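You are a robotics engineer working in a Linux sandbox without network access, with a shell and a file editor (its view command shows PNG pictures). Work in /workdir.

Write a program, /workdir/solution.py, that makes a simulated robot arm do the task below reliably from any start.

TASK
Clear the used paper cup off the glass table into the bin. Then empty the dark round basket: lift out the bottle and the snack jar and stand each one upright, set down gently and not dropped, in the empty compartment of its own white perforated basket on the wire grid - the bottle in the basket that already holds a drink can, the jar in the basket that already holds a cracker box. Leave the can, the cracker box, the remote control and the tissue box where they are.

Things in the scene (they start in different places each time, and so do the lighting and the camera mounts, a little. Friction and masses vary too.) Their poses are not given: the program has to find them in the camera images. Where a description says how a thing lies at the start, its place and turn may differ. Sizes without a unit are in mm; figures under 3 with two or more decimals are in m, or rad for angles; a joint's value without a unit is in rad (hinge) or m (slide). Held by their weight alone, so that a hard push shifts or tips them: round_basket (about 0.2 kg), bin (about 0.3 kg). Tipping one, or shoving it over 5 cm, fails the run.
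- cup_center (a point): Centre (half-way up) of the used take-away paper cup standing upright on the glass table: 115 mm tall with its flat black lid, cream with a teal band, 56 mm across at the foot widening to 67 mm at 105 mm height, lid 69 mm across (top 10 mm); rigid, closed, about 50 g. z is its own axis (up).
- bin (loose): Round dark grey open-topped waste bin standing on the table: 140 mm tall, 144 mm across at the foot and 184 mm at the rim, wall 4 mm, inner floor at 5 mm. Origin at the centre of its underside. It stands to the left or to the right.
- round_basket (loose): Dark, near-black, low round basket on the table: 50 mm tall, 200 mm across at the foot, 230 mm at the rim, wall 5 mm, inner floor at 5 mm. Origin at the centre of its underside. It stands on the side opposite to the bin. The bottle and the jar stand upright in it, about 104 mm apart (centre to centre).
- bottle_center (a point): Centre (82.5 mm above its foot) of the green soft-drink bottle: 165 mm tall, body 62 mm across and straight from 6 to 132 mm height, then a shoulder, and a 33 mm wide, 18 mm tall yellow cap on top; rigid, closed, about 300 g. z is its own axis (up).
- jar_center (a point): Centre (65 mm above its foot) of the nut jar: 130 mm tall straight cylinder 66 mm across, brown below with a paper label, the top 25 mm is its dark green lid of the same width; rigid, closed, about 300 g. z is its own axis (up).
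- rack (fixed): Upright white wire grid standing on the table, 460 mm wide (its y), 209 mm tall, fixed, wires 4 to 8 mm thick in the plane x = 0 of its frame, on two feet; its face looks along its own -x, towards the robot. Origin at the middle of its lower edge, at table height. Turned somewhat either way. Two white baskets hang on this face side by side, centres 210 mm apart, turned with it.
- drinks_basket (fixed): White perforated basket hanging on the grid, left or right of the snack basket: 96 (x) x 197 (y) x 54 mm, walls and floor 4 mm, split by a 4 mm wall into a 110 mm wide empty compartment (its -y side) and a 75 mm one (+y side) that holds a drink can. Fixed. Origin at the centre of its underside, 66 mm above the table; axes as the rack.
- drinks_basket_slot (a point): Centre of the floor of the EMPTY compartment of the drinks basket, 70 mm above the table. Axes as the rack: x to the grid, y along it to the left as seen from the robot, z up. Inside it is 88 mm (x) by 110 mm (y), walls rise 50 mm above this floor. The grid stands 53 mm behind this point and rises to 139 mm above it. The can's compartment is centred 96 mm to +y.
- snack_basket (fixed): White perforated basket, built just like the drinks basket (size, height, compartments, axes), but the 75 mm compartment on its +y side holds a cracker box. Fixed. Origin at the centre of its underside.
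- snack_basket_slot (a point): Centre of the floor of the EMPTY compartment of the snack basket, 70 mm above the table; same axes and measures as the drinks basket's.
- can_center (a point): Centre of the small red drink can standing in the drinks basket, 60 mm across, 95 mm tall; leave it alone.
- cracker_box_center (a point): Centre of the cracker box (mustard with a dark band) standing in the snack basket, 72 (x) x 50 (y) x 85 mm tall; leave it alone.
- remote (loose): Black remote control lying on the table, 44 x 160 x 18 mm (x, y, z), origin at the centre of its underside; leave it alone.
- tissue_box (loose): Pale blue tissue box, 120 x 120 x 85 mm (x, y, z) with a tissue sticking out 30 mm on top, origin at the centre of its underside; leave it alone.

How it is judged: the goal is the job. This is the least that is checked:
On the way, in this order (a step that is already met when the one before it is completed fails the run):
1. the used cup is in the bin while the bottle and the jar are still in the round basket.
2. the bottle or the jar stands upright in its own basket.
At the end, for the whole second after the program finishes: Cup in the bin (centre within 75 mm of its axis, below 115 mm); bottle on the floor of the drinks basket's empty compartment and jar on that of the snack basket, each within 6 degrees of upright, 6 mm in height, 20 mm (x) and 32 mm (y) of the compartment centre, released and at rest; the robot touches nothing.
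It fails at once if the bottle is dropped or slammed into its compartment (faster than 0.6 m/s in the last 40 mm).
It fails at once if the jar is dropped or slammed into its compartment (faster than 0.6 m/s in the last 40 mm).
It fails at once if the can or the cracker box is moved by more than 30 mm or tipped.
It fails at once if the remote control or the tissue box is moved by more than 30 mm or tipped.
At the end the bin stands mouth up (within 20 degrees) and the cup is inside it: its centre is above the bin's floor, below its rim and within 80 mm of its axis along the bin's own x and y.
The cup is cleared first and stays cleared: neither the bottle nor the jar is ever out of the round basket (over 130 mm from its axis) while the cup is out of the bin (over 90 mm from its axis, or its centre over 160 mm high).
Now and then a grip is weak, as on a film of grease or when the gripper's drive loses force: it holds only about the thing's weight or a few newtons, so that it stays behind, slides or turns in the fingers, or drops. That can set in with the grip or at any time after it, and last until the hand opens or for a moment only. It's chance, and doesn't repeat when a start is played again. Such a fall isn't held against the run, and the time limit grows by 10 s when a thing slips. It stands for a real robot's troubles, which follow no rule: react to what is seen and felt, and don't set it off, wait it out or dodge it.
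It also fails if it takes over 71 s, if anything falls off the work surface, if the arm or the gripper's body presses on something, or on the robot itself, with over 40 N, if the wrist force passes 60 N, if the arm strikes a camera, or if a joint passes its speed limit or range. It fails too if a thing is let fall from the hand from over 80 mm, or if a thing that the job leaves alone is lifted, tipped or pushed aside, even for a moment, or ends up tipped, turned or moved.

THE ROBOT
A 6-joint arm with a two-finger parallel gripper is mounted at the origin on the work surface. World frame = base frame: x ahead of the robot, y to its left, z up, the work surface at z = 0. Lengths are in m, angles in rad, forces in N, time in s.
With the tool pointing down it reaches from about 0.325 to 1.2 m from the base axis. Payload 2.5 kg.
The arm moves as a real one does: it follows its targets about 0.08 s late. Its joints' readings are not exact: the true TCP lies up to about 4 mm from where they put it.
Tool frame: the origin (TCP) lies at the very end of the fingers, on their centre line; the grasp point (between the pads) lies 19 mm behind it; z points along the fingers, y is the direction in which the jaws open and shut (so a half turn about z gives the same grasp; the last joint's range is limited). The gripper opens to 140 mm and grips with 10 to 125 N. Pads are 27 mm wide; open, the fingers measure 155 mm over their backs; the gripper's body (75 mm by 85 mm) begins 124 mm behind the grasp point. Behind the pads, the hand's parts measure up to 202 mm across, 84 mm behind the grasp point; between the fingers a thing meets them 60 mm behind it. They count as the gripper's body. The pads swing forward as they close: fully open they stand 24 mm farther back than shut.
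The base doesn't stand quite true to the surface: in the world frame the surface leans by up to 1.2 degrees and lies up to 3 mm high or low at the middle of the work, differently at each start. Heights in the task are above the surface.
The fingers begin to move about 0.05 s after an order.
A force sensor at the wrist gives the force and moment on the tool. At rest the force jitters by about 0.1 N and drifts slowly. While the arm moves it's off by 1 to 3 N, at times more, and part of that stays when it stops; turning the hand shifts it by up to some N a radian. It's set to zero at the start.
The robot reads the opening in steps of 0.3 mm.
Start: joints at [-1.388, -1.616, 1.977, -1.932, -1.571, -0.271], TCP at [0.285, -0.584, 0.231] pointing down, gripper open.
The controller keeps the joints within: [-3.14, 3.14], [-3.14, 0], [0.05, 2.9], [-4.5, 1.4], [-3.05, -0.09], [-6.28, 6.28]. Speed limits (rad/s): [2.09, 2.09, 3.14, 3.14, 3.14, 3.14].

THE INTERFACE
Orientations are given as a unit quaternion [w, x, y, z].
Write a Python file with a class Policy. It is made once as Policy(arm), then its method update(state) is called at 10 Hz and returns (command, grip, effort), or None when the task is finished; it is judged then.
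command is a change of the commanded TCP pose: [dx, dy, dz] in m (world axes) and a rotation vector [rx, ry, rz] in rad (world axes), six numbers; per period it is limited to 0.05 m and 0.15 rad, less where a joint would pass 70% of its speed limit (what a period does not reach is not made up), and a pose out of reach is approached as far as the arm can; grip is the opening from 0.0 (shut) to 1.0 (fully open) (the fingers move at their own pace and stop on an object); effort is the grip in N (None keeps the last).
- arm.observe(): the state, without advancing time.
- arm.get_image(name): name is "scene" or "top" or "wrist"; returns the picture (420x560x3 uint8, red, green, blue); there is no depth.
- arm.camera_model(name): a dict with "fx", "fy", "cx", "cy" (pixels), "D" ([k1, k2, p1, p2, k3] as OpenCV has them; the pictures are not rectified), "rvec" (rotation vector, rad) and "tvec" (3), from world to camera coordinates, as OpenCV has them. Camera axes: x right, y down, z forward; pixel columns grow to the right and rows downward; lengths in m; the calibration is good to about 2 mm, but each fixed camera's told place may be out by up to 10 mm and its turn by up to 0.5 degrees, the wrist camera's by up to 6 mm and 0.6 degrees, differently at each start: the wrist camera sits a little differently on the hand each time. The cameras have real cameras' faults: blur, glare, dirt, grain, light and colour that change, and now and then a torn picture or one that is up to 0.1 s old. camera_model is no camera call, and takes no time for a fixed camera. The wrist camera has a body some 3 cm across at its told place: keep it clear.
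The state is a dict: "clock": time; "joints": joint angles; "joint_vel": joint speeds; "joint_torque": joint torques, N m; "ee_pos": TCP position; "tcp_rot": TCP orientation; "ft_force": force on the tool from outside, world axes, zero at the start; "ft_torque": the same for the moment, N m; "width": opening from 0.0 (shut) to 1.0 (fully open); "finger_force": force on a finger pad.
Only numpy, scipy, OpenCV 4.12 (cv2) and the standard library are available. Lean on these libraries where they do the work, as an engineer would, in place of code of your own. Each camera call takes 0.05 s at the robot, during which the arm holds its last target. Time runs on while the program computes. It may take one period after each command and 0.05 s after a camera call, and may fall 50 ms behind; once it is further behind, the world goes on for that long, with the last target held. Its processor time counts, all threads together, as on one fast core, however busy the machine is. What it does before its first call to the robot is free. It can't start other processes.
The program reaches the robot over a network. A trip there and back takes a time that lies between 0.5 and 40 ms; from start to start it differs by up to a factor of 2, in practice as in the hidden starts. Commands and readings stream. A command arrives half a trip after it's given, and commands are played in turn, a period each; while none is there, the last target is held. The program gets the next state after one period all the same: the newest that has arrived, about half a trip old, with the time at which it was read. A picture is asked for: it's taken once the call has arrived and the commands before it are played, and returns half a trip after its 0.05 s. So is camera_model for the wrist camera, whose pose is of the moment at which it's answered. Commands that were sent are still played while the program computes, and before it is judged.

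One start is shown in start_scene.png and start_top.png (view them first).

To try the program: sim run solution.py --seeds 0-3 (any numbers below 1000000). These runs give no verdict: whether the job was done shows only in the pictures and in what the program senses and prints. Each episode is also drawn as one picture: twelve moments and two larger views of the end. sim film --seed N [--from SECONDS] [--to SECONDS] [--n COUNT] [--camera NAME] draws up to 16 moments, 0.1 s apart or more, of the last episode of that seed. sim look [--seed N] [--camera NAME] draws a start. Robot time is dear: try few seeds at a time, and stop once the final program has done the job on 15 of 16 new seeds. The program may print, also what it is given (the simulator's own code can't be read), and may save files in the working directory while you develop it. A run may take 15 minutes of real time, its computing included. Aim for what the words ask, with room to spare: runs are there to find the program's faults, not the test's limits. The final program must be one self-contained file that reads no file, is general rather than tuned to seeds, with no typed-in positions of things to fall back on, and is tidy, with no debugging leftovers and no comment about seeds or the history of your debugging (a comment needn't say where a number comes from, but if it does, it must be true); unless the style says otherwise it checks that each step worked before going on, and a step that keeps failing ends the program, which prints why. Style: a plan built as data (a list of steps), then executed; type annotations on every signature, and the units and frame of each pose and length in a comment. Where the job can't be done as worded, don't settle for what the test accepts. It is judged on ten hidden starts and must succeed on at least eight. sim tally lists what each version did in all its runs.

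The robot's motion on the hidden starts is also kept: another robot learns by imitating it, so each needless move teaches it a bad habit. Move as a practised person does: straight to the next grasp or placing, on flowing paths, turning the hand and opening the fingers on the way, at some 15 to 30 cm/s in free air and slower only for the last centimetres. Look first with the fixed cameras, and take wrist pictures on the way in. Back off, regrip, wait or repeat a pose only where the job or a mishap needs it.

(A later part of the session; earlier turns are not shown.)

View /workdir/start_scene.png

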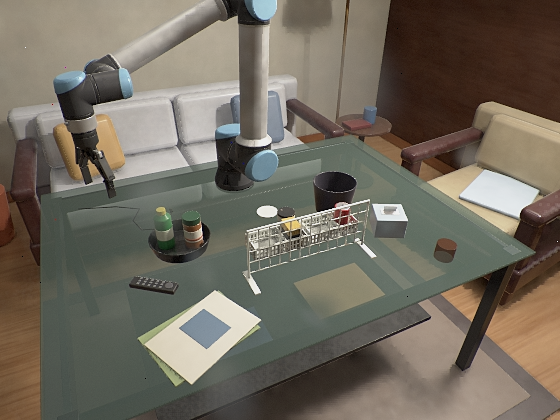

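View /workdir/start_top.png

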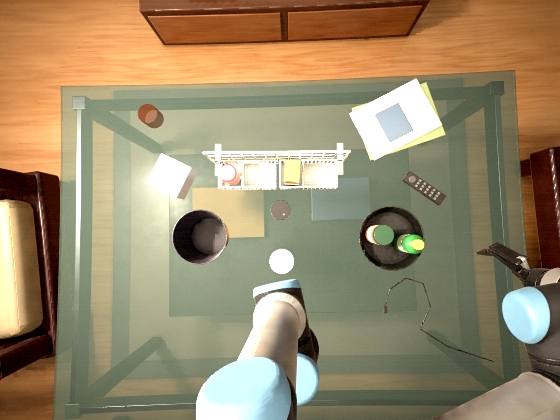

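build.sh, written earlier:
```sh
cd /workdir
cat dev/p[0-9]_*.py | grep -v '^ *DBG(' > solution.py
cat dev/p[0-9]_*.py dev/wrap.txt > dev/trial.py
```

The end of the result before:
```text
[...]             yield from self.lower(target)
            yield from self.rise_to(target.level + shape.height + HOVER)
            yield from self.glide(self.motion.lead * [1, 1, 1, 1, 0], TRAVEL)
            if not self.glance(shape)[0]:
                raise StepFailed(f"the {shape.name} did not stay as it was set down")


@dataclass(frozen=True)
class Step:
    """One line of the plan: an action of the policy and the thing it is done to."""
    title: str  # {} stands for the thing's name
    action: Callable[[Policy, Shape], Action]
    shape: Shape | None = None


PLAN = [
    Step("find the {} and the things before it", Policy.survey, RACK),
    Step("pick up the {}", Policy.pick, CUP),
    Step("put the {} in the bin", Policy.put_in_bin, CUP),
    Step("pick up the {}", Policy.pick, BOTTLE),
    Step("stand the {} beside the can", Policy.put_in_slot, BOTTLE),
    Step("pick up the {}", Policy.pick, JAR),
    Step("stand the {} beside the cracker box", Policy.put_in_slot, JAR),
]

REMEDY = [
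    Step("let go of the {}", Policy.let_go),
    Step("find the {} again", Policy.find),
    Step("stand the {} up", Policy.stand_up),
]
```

```bash
cd /workdir; python3 - <<'E'
import sys;sys.path.insert(0,'/workdir/dev');from ed import sub
sub('dev/p4_world.py',
("    return Thing(shape, np.array([x - back * np.cos(yaw), y - back * np.sin(yaw), yaw]), level, pitch)","    place = np.array([x - back * np.cos(yaw), y - back * np.sin(yaw), yaw])\n    return Thing(shape, place, level, pitch)"),
("            p = p + np.cross(lean[:, None] * [1, 1, 0], p - TABLE_MIDDLE) + lean[:, None] * [0, 0, 1]","            p += np.cross(lean[:, None] * [1, 1, 0], p - TABLE_MIDDLE) + lean[:, None] * [0, 0, 1]"),
('''            p = np.einsum("nij,knj->kni", matrices, p + error[..., :3] + np.cross(error[..., 3:], p))''','''            p += error[..., :3] + np.cross(error[..., 3:], p)
            p = np.einsum("nij,knj->kni", matrices, p)'''),
("        return int(reach * view.matrix[0, 0] / max(transform(self.from_table(view), point)[2], 0.1)) + 2","        depth = max(transform(self.from_table(view), point)[2], 0.1)\n        return int(reach * view.matrix[0, 0] / depth) + 2"),
("                shifts = project(view, transform(camera, tile)) - project(view, transform(camera, centre))","                shifts = (project(view, transform(camera, tile))\n                          - project(view, transform(camera, centre)))"),
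("  # the cameras disagree a bit","  # the cameras differ a bit"),
('''                scores = sum(weight * layers[z][pad + i:i - pad, pad + j:j - pad]
                             for (i, j), (_, _, z, weight) in zip(np.rint(cells).astype(int), marks))''','''                cells = np.rint(cells).astype(int)
                scores = sum(weight * layers[z][pad + i:i - pad, pad + j:j - pad]
                             for (i, j), (_, _, z, weight) in zip(cells, marks))'''),
("            pixels = project(view, transform(self.from_table(view), self.in_rack(STOCK + tops, side)))","            points = self.in_rack(STOCK + tops, side)\n            pixels = project(view, transform(self.from_table(view), points))"),
('''            best = climb(lambda x: sum(agreement(v, self.template(v, fallen(shape, *x))) for v in clear),
                         [*thing.centre()[:2], thing.place[2], thing.pitch], [0.005, 0.005, 0.15, -0.15])''','''            best = climb(
                lambda x: sum(agreement(v, self.template(v, fallen(shape, *x))) for v in clear),
                [*thing.centre()[:2], thing.place[2], thing.pitch], [0.005, 0.005, 0.15, -0.15])'''),
('''            spot = transform(camera, other.centre())
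''','''            spot = transform(camera, other.centre())  # skip what lies off the line of sight
'''),
("        tops = np.array(list(product((-0.015, 0, 0.015), (-0.015, 0, 0.015), (0.075, 0.085))))","        across = (-0.015, 0, 0.015)  # m, rack frame: samples near the top of either thing\n        tops = np.array(list(product(across, across, (0.075, 0.085))))"))
sub('dev/p5_motion.py',("BASE_POST = np.array([0.0, 0.0, 0.225, 2.0])  # as in posts(): keeps routes out of the arm's inner limit","BASE_POST = np.array([0.0, 0.0, 0.225, 2.0])  # m, as in posts(): keeps routes away from the base"),
('''    """Least room (m) between the posts `obstacles` and the hand at an opening (m), table frame."""
''','''    """Least room (m) between the posts `obstacles` and the hand at an opening (m), table frame."""
    # The gripper's body and the wrist camera, in m in the tool frame.
'''))
sub('dev/p6_policy.py',
('''self.state["ee_pos"][2] > deepest[2] + 0.001''','''self.motion.sent[2] > deepest[2] + 0.0002'''),
("        thing, load, obstacles = self.world.things[shape], planned_load(shape), self.obstacles(shape)\n","        thing, load = self.world.things[shape], planned_load(shape)\n        obstacles = self.obstacles(shape)\n"),
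("  # as it truly is","  # as read"),
("            return within_reach(self.hand_for(load, thing)) and self.room(load, thing, obstacles) > room","            return (within_reach(self.hand_for(load, thing))\n                    and self.room(load, thing, obstacles) > room)"),
('''            yaws = sorted(np.radians(np.arange(-180, 180, 30)), key=lambda a: abs(a - thing.place[2]))
            targets = (fallen(shape, x, y, yaw, pitch)
                       for x, y, _ in self.free_spots(shape, 0.11 if pitch else 0.08) for yaw in yaws)''','''            yaws = sorted(np.arange(-6, 6) * np.pi / 6, key=lambda yaw: abs(yaw - thing.place[2]))
            spots = self.free_spots(shape, 0.11 if pitch else 0.08)
            targets = (fallen(shape, x, y, yaw, pitch) for x, y, _ in spots for yaw in yaws)'''),
('''"""Stand the load at `foot` (m, table frame) inside `into`, whose `rim` (m) it must clear."""''','''"""Stand the load at `foot` inside `into`, whose `rim` it must clear (m, table frame)."""'''))
sub('dev/p1_head.py',('A "pose" is a 4x4 matrix.','  camera x right, y down, z forward\nA "pose" is a 4x4 matrix.'))
E
sh dev/build.sh; awk 'length>100{print FNR": "$0}' solution.py; grep -n DBG solution.py; sim run solution.py --seeds 200-207 | tee /tmp/f1
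```

```text
792:             for along, side, rise in product(shares, np.arange(-5, 6) * 0.025, (0, 0.03, 0.06, 0.1))]
seed 200: ran (26.42 s, 0.28 s of it while the program computed)
  peaks (forces smoothed over 0.04 s; joint_speed as a share of its limit): {'wrist_N': 21.62, 'joint_speed': 0.35}
  printed:
    25.1 s: done
seed 201: ran (26.57 s, 0.29 s of it while the program computed)
  peaks (forces smoothed over 0.04 s; joint_speed as a share of its limit): {'wrist_N': 18.77, 'joint_speed': 0.3}
  printed:
    25.3 s: done
seed 202: ran (27.96 s, 0.23 s of it while the program computed)
  peaks (forces smoothed over 0.04 s; joint_speed as a share of its limit): {'wrist_N': 15.52, 'joint_speed': 0.36}
  printed:
    26.7 s: done
seed 203: ran (31.94 s, 0.48 s of it while the program computed)
  peaks (forces smoothed over 0.04 s; joint_speed as a share of its limit): {'wrist_N': 25.07, 'joint_speed': 0.35}
  printed:
    23.2 s: could not pick up the jar: it slipped out of the fingers
    30.6 s: done
seed 204: ran (27.62 s, 0.35 s of it while the program computed)
  peaks (forces smoothed over 0.04 s; joint_speed as a share of its limit): {'wrist_N': 21.3, 'joint_speed': 0.29}
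  printed:
    26.3 s: done
seed 205: ran (28.32 s, 0.28 s of it while the program computed)
  peaks (forces smoothed over 0.04 s; joint_speed as a share of its limit): {'wrist_N': 19.7, 'joint_speed': 0.36}
  printed:
    27.0 s: done
seed 206: ran (27.5 s, 0.17 s of it while the program computed)
  peaks (forces smoothed over 0.04 s; joint_speed as a share of its limit): {'wrist_N': 27.85, 'joint_speed': 0.38}
  printed:
    26.2 s: done
seed 207: ran (30.63 s, 0.29 s of it while the program computed)
  peaks (forces smoothed over 0.04 s; joint_speed as a share of its limit): {'wrist_N': 24.72, 'joint_speed': 0.3}
  printed:
    22.1 s: could not pick up the jar: the grip has gone weak
    29.3 s: done
seed 200 drawn, picture: /workdir/pics/film_70_200.png
seed 201 drawn, picture: /workdir/pics/film_70_201.png
seed 202 drawn, picture: /workdir/pics/film_70_202.png
seed 203 drawn, picture: /workdir/pics/film_70_203.png
seed 204 drawn, picture: /workdir/pics/film_70_204.png
seed 205 drawn, picture: /workdir/pics/film_70_205.png
seed 206 drawn, picture: /workdir/pics/film_70_206.png
seed 207 drawn, picture: /workdir/pics/film_70_207.png
8 run
```

```bash
cd /workdir; cat > dev/ends.py <<'E'
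import sys,re,cv2,numpy as np
ims=[]
for f in re.findall(r'/workdir/pics/\S+png',open(sys.argv[1]).read()):
    a=cv2.imread(f);t=np.hstack([a[675:,:600],a[675+100:675+325+25,600+100:600+500].repeat(1,0) if 0 else cv2.resize(a[775:1025,700:1100],(720,450))])
    t=cv2.resize(t,None,fx=.72,fy=.72,interpolation=cv2.INTER_AREA);cv2.putText(t,f[-7:-4],(300,25),0,.8,(0,255,255),2);ims.append(t)
cv2.imwrite(sys.argv[2],np.vstack([np.hstack(ims[i:i+2]) for i in range(0,len(ims),2)]))
E
python3 dev/ends.py /tmp/f1 pics/ends1.png; sim run solution.py --seeds 208-215 | tee /tmp/f2 | grep -v drawn; python3 dev/ends.py /tmp/f2 pics/ends2.png
```

View /workdir/pics/ends1.png

View /workdir/pics/ends2.png

```text
seed 208: ran (27.66 s, 0.29 s of it while the program computed)
  peaks (forces smoothed over 0.04 s; joint_speed as a share of its limit): {'wrist_N': 22.39, 'joint_speed': 0.36}
  printed:
    26.4 s: done
seed 209: ran (25.66 s, 0.2 s of it while the program computed)
  peaks (forces smoothed over 0.04 s; joint_speed as a share of its limit): {'wrist_N': 22.8, 'joint_speed': 0.31}
  printed:
    24.4 s: done
seed 210: ran (27.71 s, 0.28 s of it while the program computed)
  peaks (forces smoothed over 0.04 s; joint_speed as a share of its limit): {'wrist_N': 21.25, 'joint_speed': 0.32}
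  printed:
    26.4 s: done
seed 211: ran (28.61 s, 0.27 s of it while the program computed)
  peaks (forces smoothed over 0.04 s; joint_speed as a share of its limit): {'wrist_N': 16.52, 'joint_speed': 0.35}
  printed:
    27.3 s: done
seed 212: ran (25.62 s, 0.29 s of it while the program computed)
  peaks (forces smoothed over 0.04 s; joint_speed as a share of its limit): {'wrist_N': 25.34, 'joint_speed': 0.27}
  printed:
    24.3 s: done
seed 213: ran (25.67 s, 0.3 s of it while the program computed)
  peaks (forces smoothed over 0.04 s; joint_speed as a share of its limit): {'wrist_N': 32.56, 'joint_speed': 0.31}
  printed:
    24.4 s: done
seed 214: ran (31.13 s, 0.49 s of it while the program computed)
  peaks (forces smoothed over 0.04 s; joint_speed as a share of its limit): {'wrist_N': 16.72, 'joint_speed': 0.35}
  printed:
    14.4 s: could not pick up the bottle: it slipped out of the fingers
    29.8 s: done
seed 215: ran (27.19 s, 0.32 s of it while the program computed)
  peaks (forces smoothed over 0.04 s; joint_speed as a share of its limit): {'wrist_N': 24.59, 'joint_speed': 0.33}
  printed:
    25.9 s: done
8 run
```

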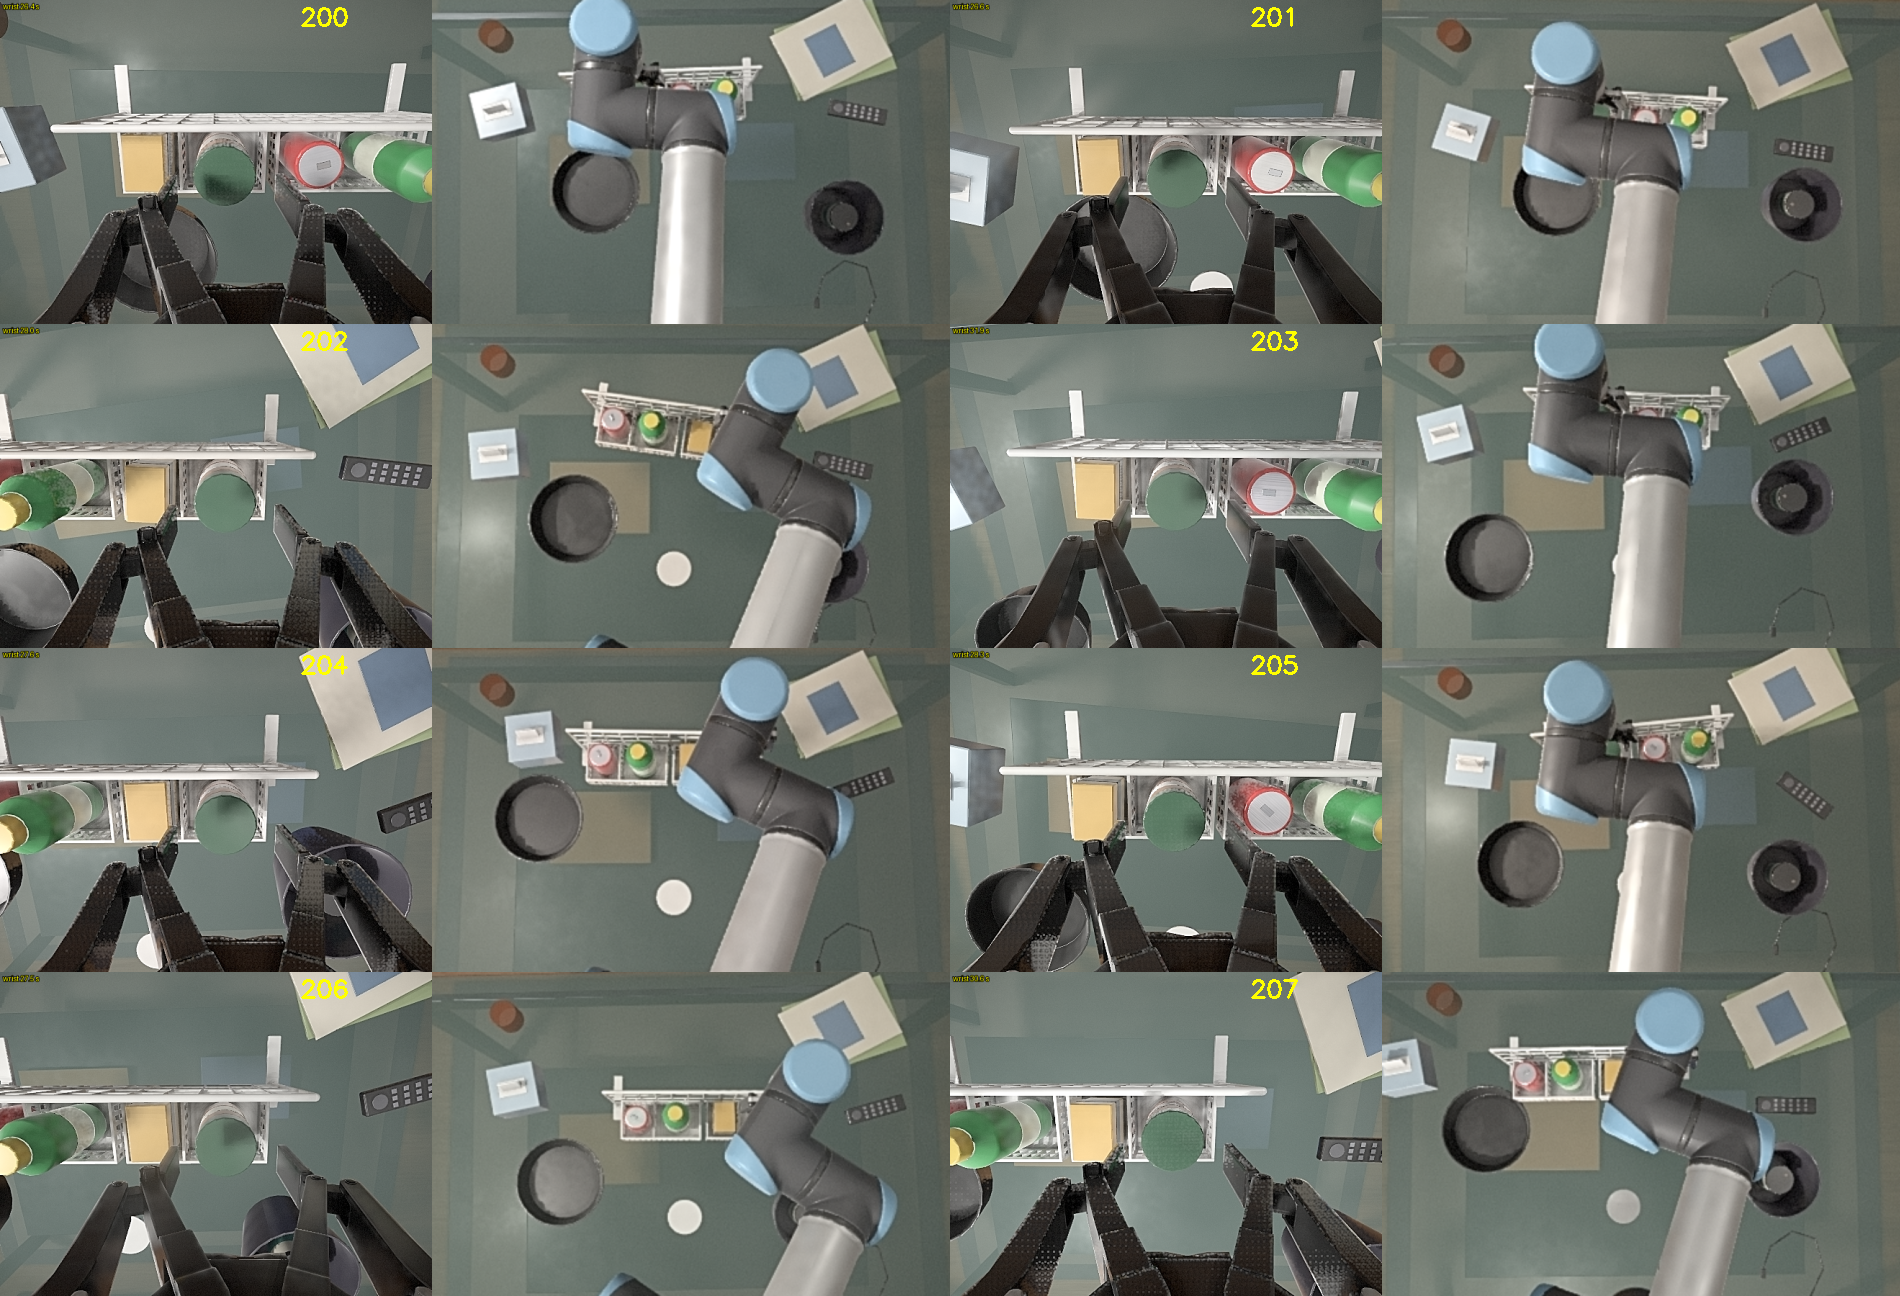

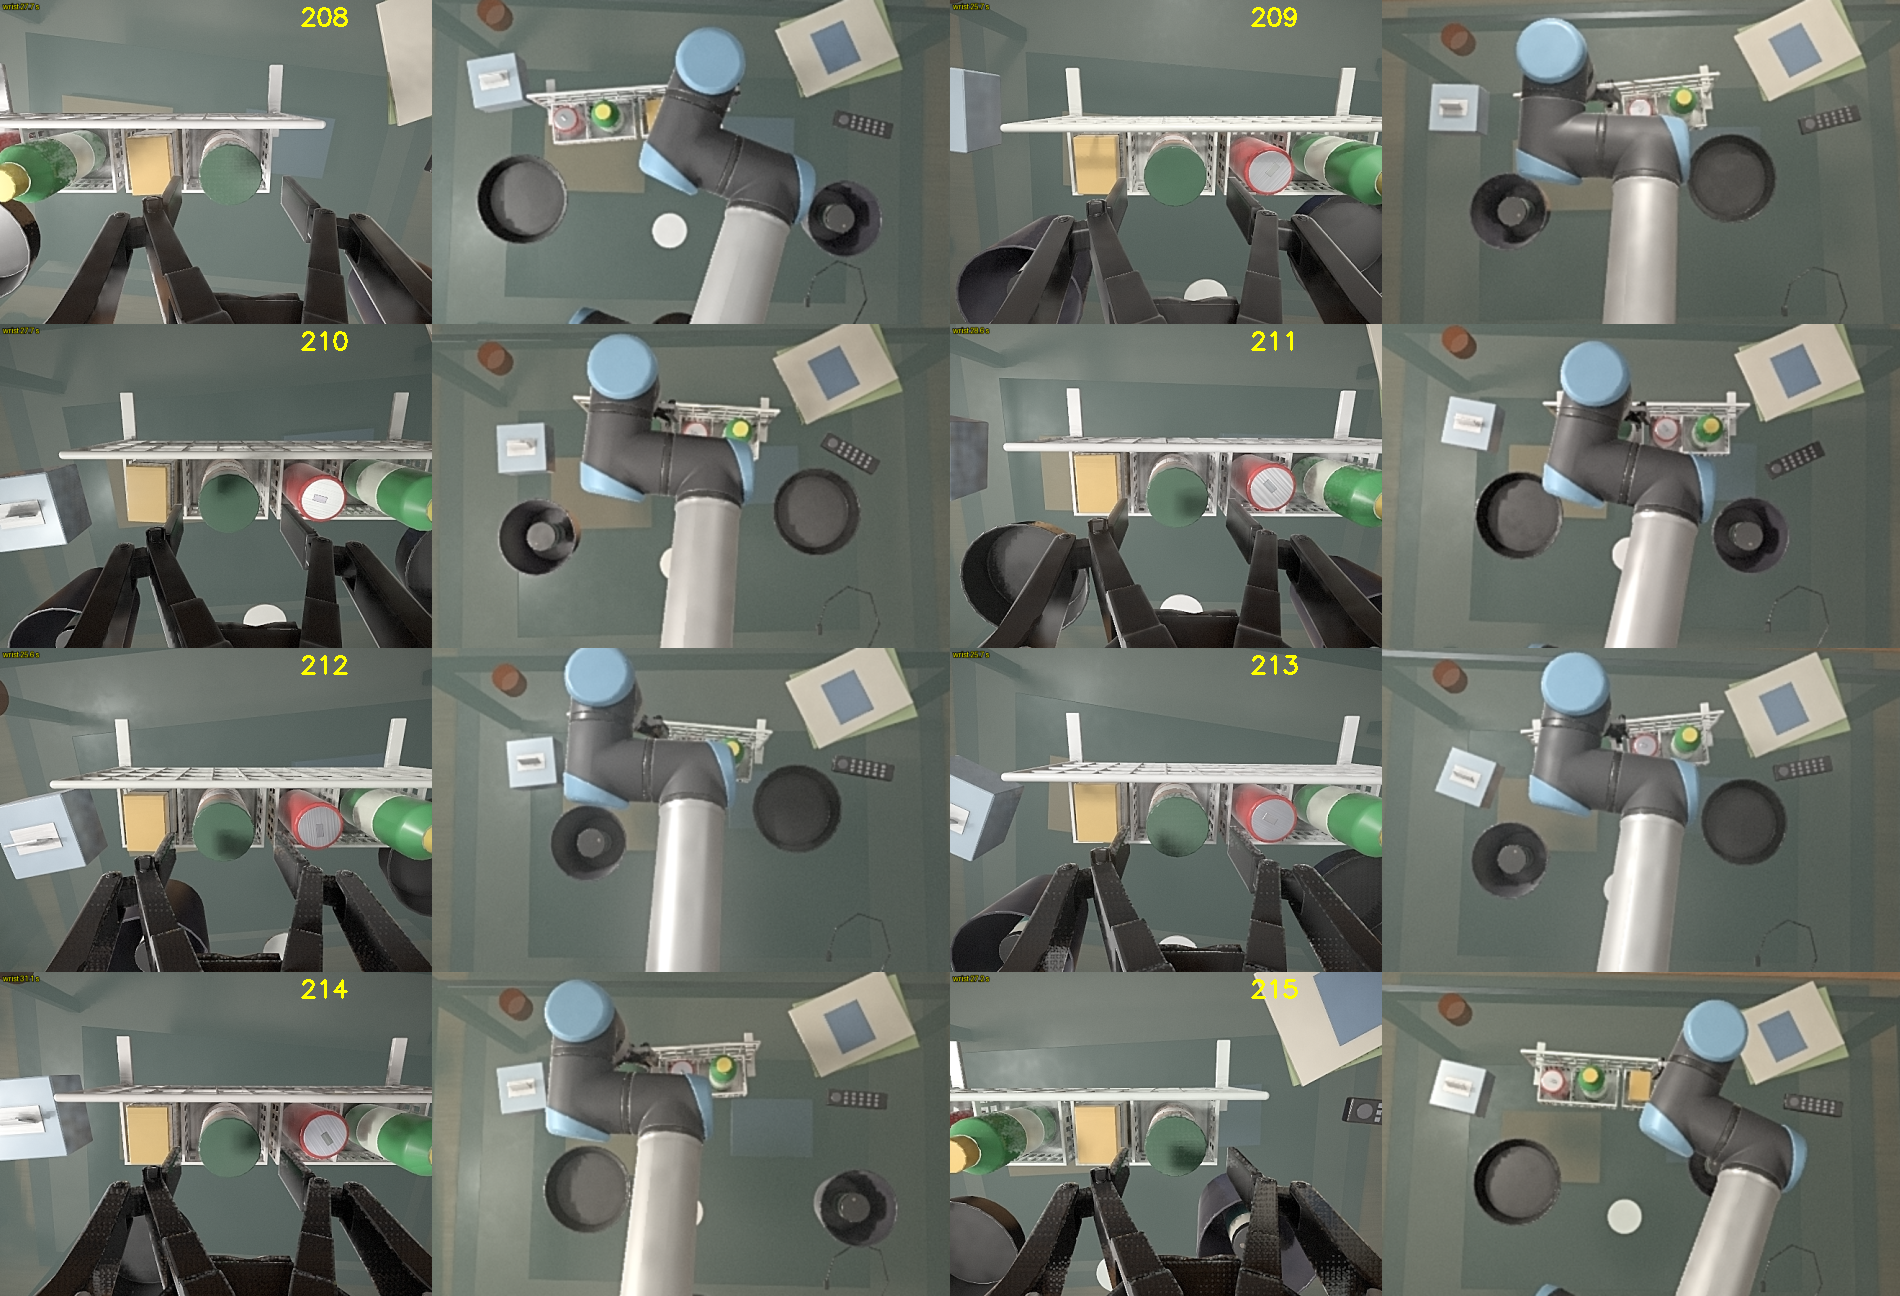

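```bash
cd /workdir; for s in 202 204 206; do sim film --seed $s --from 13 --to 13.1 --n 1 --camera top; done | tee /tmp/f3; python3 - <<'E'
import cv2,re,numpy as np
cv2.imwrite('pics/a.png',np.hstack([cv2.imread(f)[:450,:600] for f in re.findall(r'/workdir\S+png',open('/tmp/f3').read())]))
E
cat > dev/t_stray.py <<'E'
from viz import *
for r,shape,t in (('17579250','JAR',30.2),('17485766','JAR',29),('17254467','CUP',9.7),('17254467','BOTTLE',48),('16471518','BOTTLE',21.85),('16659270','BOTTLE',18.6)):
    d=pickle.load(open(f'data/run_{r}.pkl','rb'));M=d['models'];P=d['pics'];mount=S.told_pose(M['wrist'])@toolof(P[0][2])
    def V(ps):
        n,_,b,a=ps[0];T=toolof(b);return S.make_view(n,[p[1] for p in ps],M[n],mount@np.linalg.inv(T) if n=='wrist' else S.told_pose(M[n]),T,b['width']*.14,np.zeros(6))
    w=S.World();w.survey([V(P[:3]),V(P[3:5])]);w.sight_pads(V(P[5:6]));w.adjust()
    i=next(k for k,p in enumerate(P) if k>5 and p[0]=='top' and p[2]['clock']>t-1)
    sh=getattr(S,shape)
    if sh is not S.CUP: del w.things[S.CUP]
    if sh is S.JAR: del w.things[S.BOTTLE]
    x,y,_=P[i][2]['ee_pos'];LOG.clear()
    try: w.find_stray([V(P[i+k:i+k+2]) for k in(0,2,4)],sh,(x-.23,x+.23),(y-.23,y+.23),.3)
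    except S.StepFailed as e: print(e)
    print(r,LOG[0],LOG[-1])
E
python3 dev/t_stray.py; sim tally | tail -8
```

View /workdir/pics/a.png

```text
picture: /workdir/pics/part_2_202.png
picture: /workdir/pics/part_3_204.png
picture: /workdir/pics/part_4_206.png
17579250 :jar [0.54 0.45 0.41 0.4  0.27 0.17 0.15 0.15 0.11 0.  ] :stra [ 0.48  0.4  -0.36  1.55]
17485766 :jar [1.28 0.97 0.83 0.63 0.47 0.47 0.31 0.27 0.27 0.06] :stra [ 0.47 -0.29 -0.44  1.53]
17254467 :cup [0.78 0.46 0.38 0.33 0.31 0.24 0.21 0.2  0.09 0.  ] :stra [0.45 0.02 1.83 1.53]
17254467 :bott [0.58 0.56 0.5  0.49 0.17 0.12 0.05 0.04 0.   0.  ] :stra [ 0.42 -0.03 -1.2   1.57]
16471518 :bott [0.89 0.65 0.43 0.34 0.24 0.2  0.16 0.06 0.   0.  ] :stra [ 0.35  0.07 -2.81  1.57]
the bottle is not to be seen
16659270 :bott [0.29 0.1  0.07 0.06 0.05 0.05 0.   0.   0.   0.  ] :bott [0.29 0.1  0.07 0.06 0.05 0.05 0.   0.   0.   0.  ]
version 5, dev/trial.py: 1 runs, on seeds 0; peak wrist force 23 N, highest fall 0 mm, largest shift of a thing to be left alone 0 mm
version 6, dev/trial.py: 6 runs, on seeds 1-6; peak wrist force 26 N, highest fall 0 mm, largest shift of a thing to be left alone 0 mm
version 7, dev/trial.py: 2 runs, on seeds 7-8; peak wrist force 19 N, highest fall 112 mm, largest shift of a thing to be left alone 0 mm
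version 8, dev/trial.py: 2 runs, on seeds 8-9; peak wrist force 61 N, highest fall 114 mm, largest shift of a thing to be left alone 0 mm
version 9, dev/trial.py: 1 runs, on seeds 10; peak wrist force 10 N, highest fall 6 mm, largest shift of a thing to be left alone 0 mm
version 10, dev/trial.py: 1 runs, on seeds 10; peak wrist force 29 N, highest fall 11 mm, largest shift of a thing to be left alone 0 mm
version 11, dev/trial.py: 2 runs, on seeds 11-12; peak wrist force 26 N, highest fall 4 mm, largest shift of a thing to be left alone 0 mm
version 12, solution.py as it stands: 16 runs, on seeds 200-215; peak wrist force 33 N, highest fall 0 mm, largest shift of a thing to be left alone 0 mm
```

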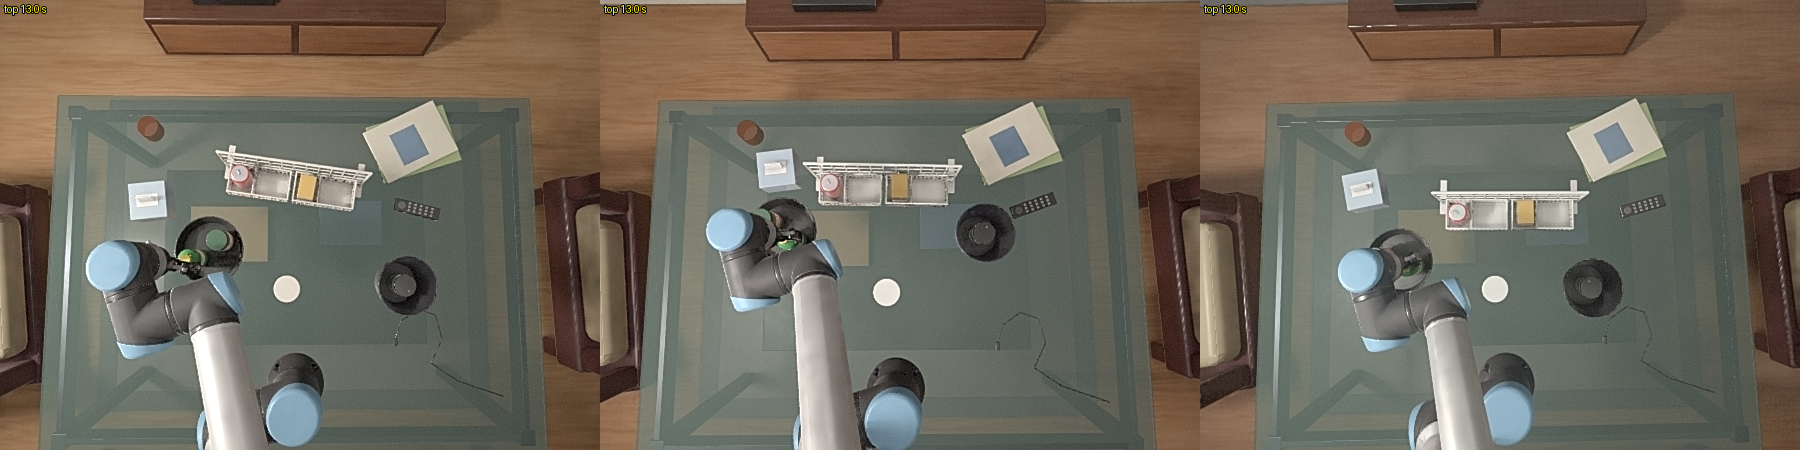

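```bash
cd /workdir; sed -e "s/^for r,shape,t in .*/for r,shape,t in (('16659270','BOTTLE',18.6),):/" -e "s/for k in(0,2,4)\],sh,.*/for k in(0,2)],sh,S.WORK_X,S.WORK_Y,.2)/" dev/t_stray.py > dev/t_stray2.py; time python3 dev/t_stray2.py; sim tally | tail -1
```

```text
16659270 :bott [0.79 0.22 0.16 0.08 0.05 0.03 0.02 0.01 0.01 0.  ] :stra [0.5  0.06 0.   0.  ]
version 12, solution.py as it stands: 16 runs, on seeds 200-215; peak wrist force 33 N, highest fall 0 mm, largest shift of a thing to be left alone 0 mm

real	0m5.510s
user	0m6.798s
sys	0m0.249s
```

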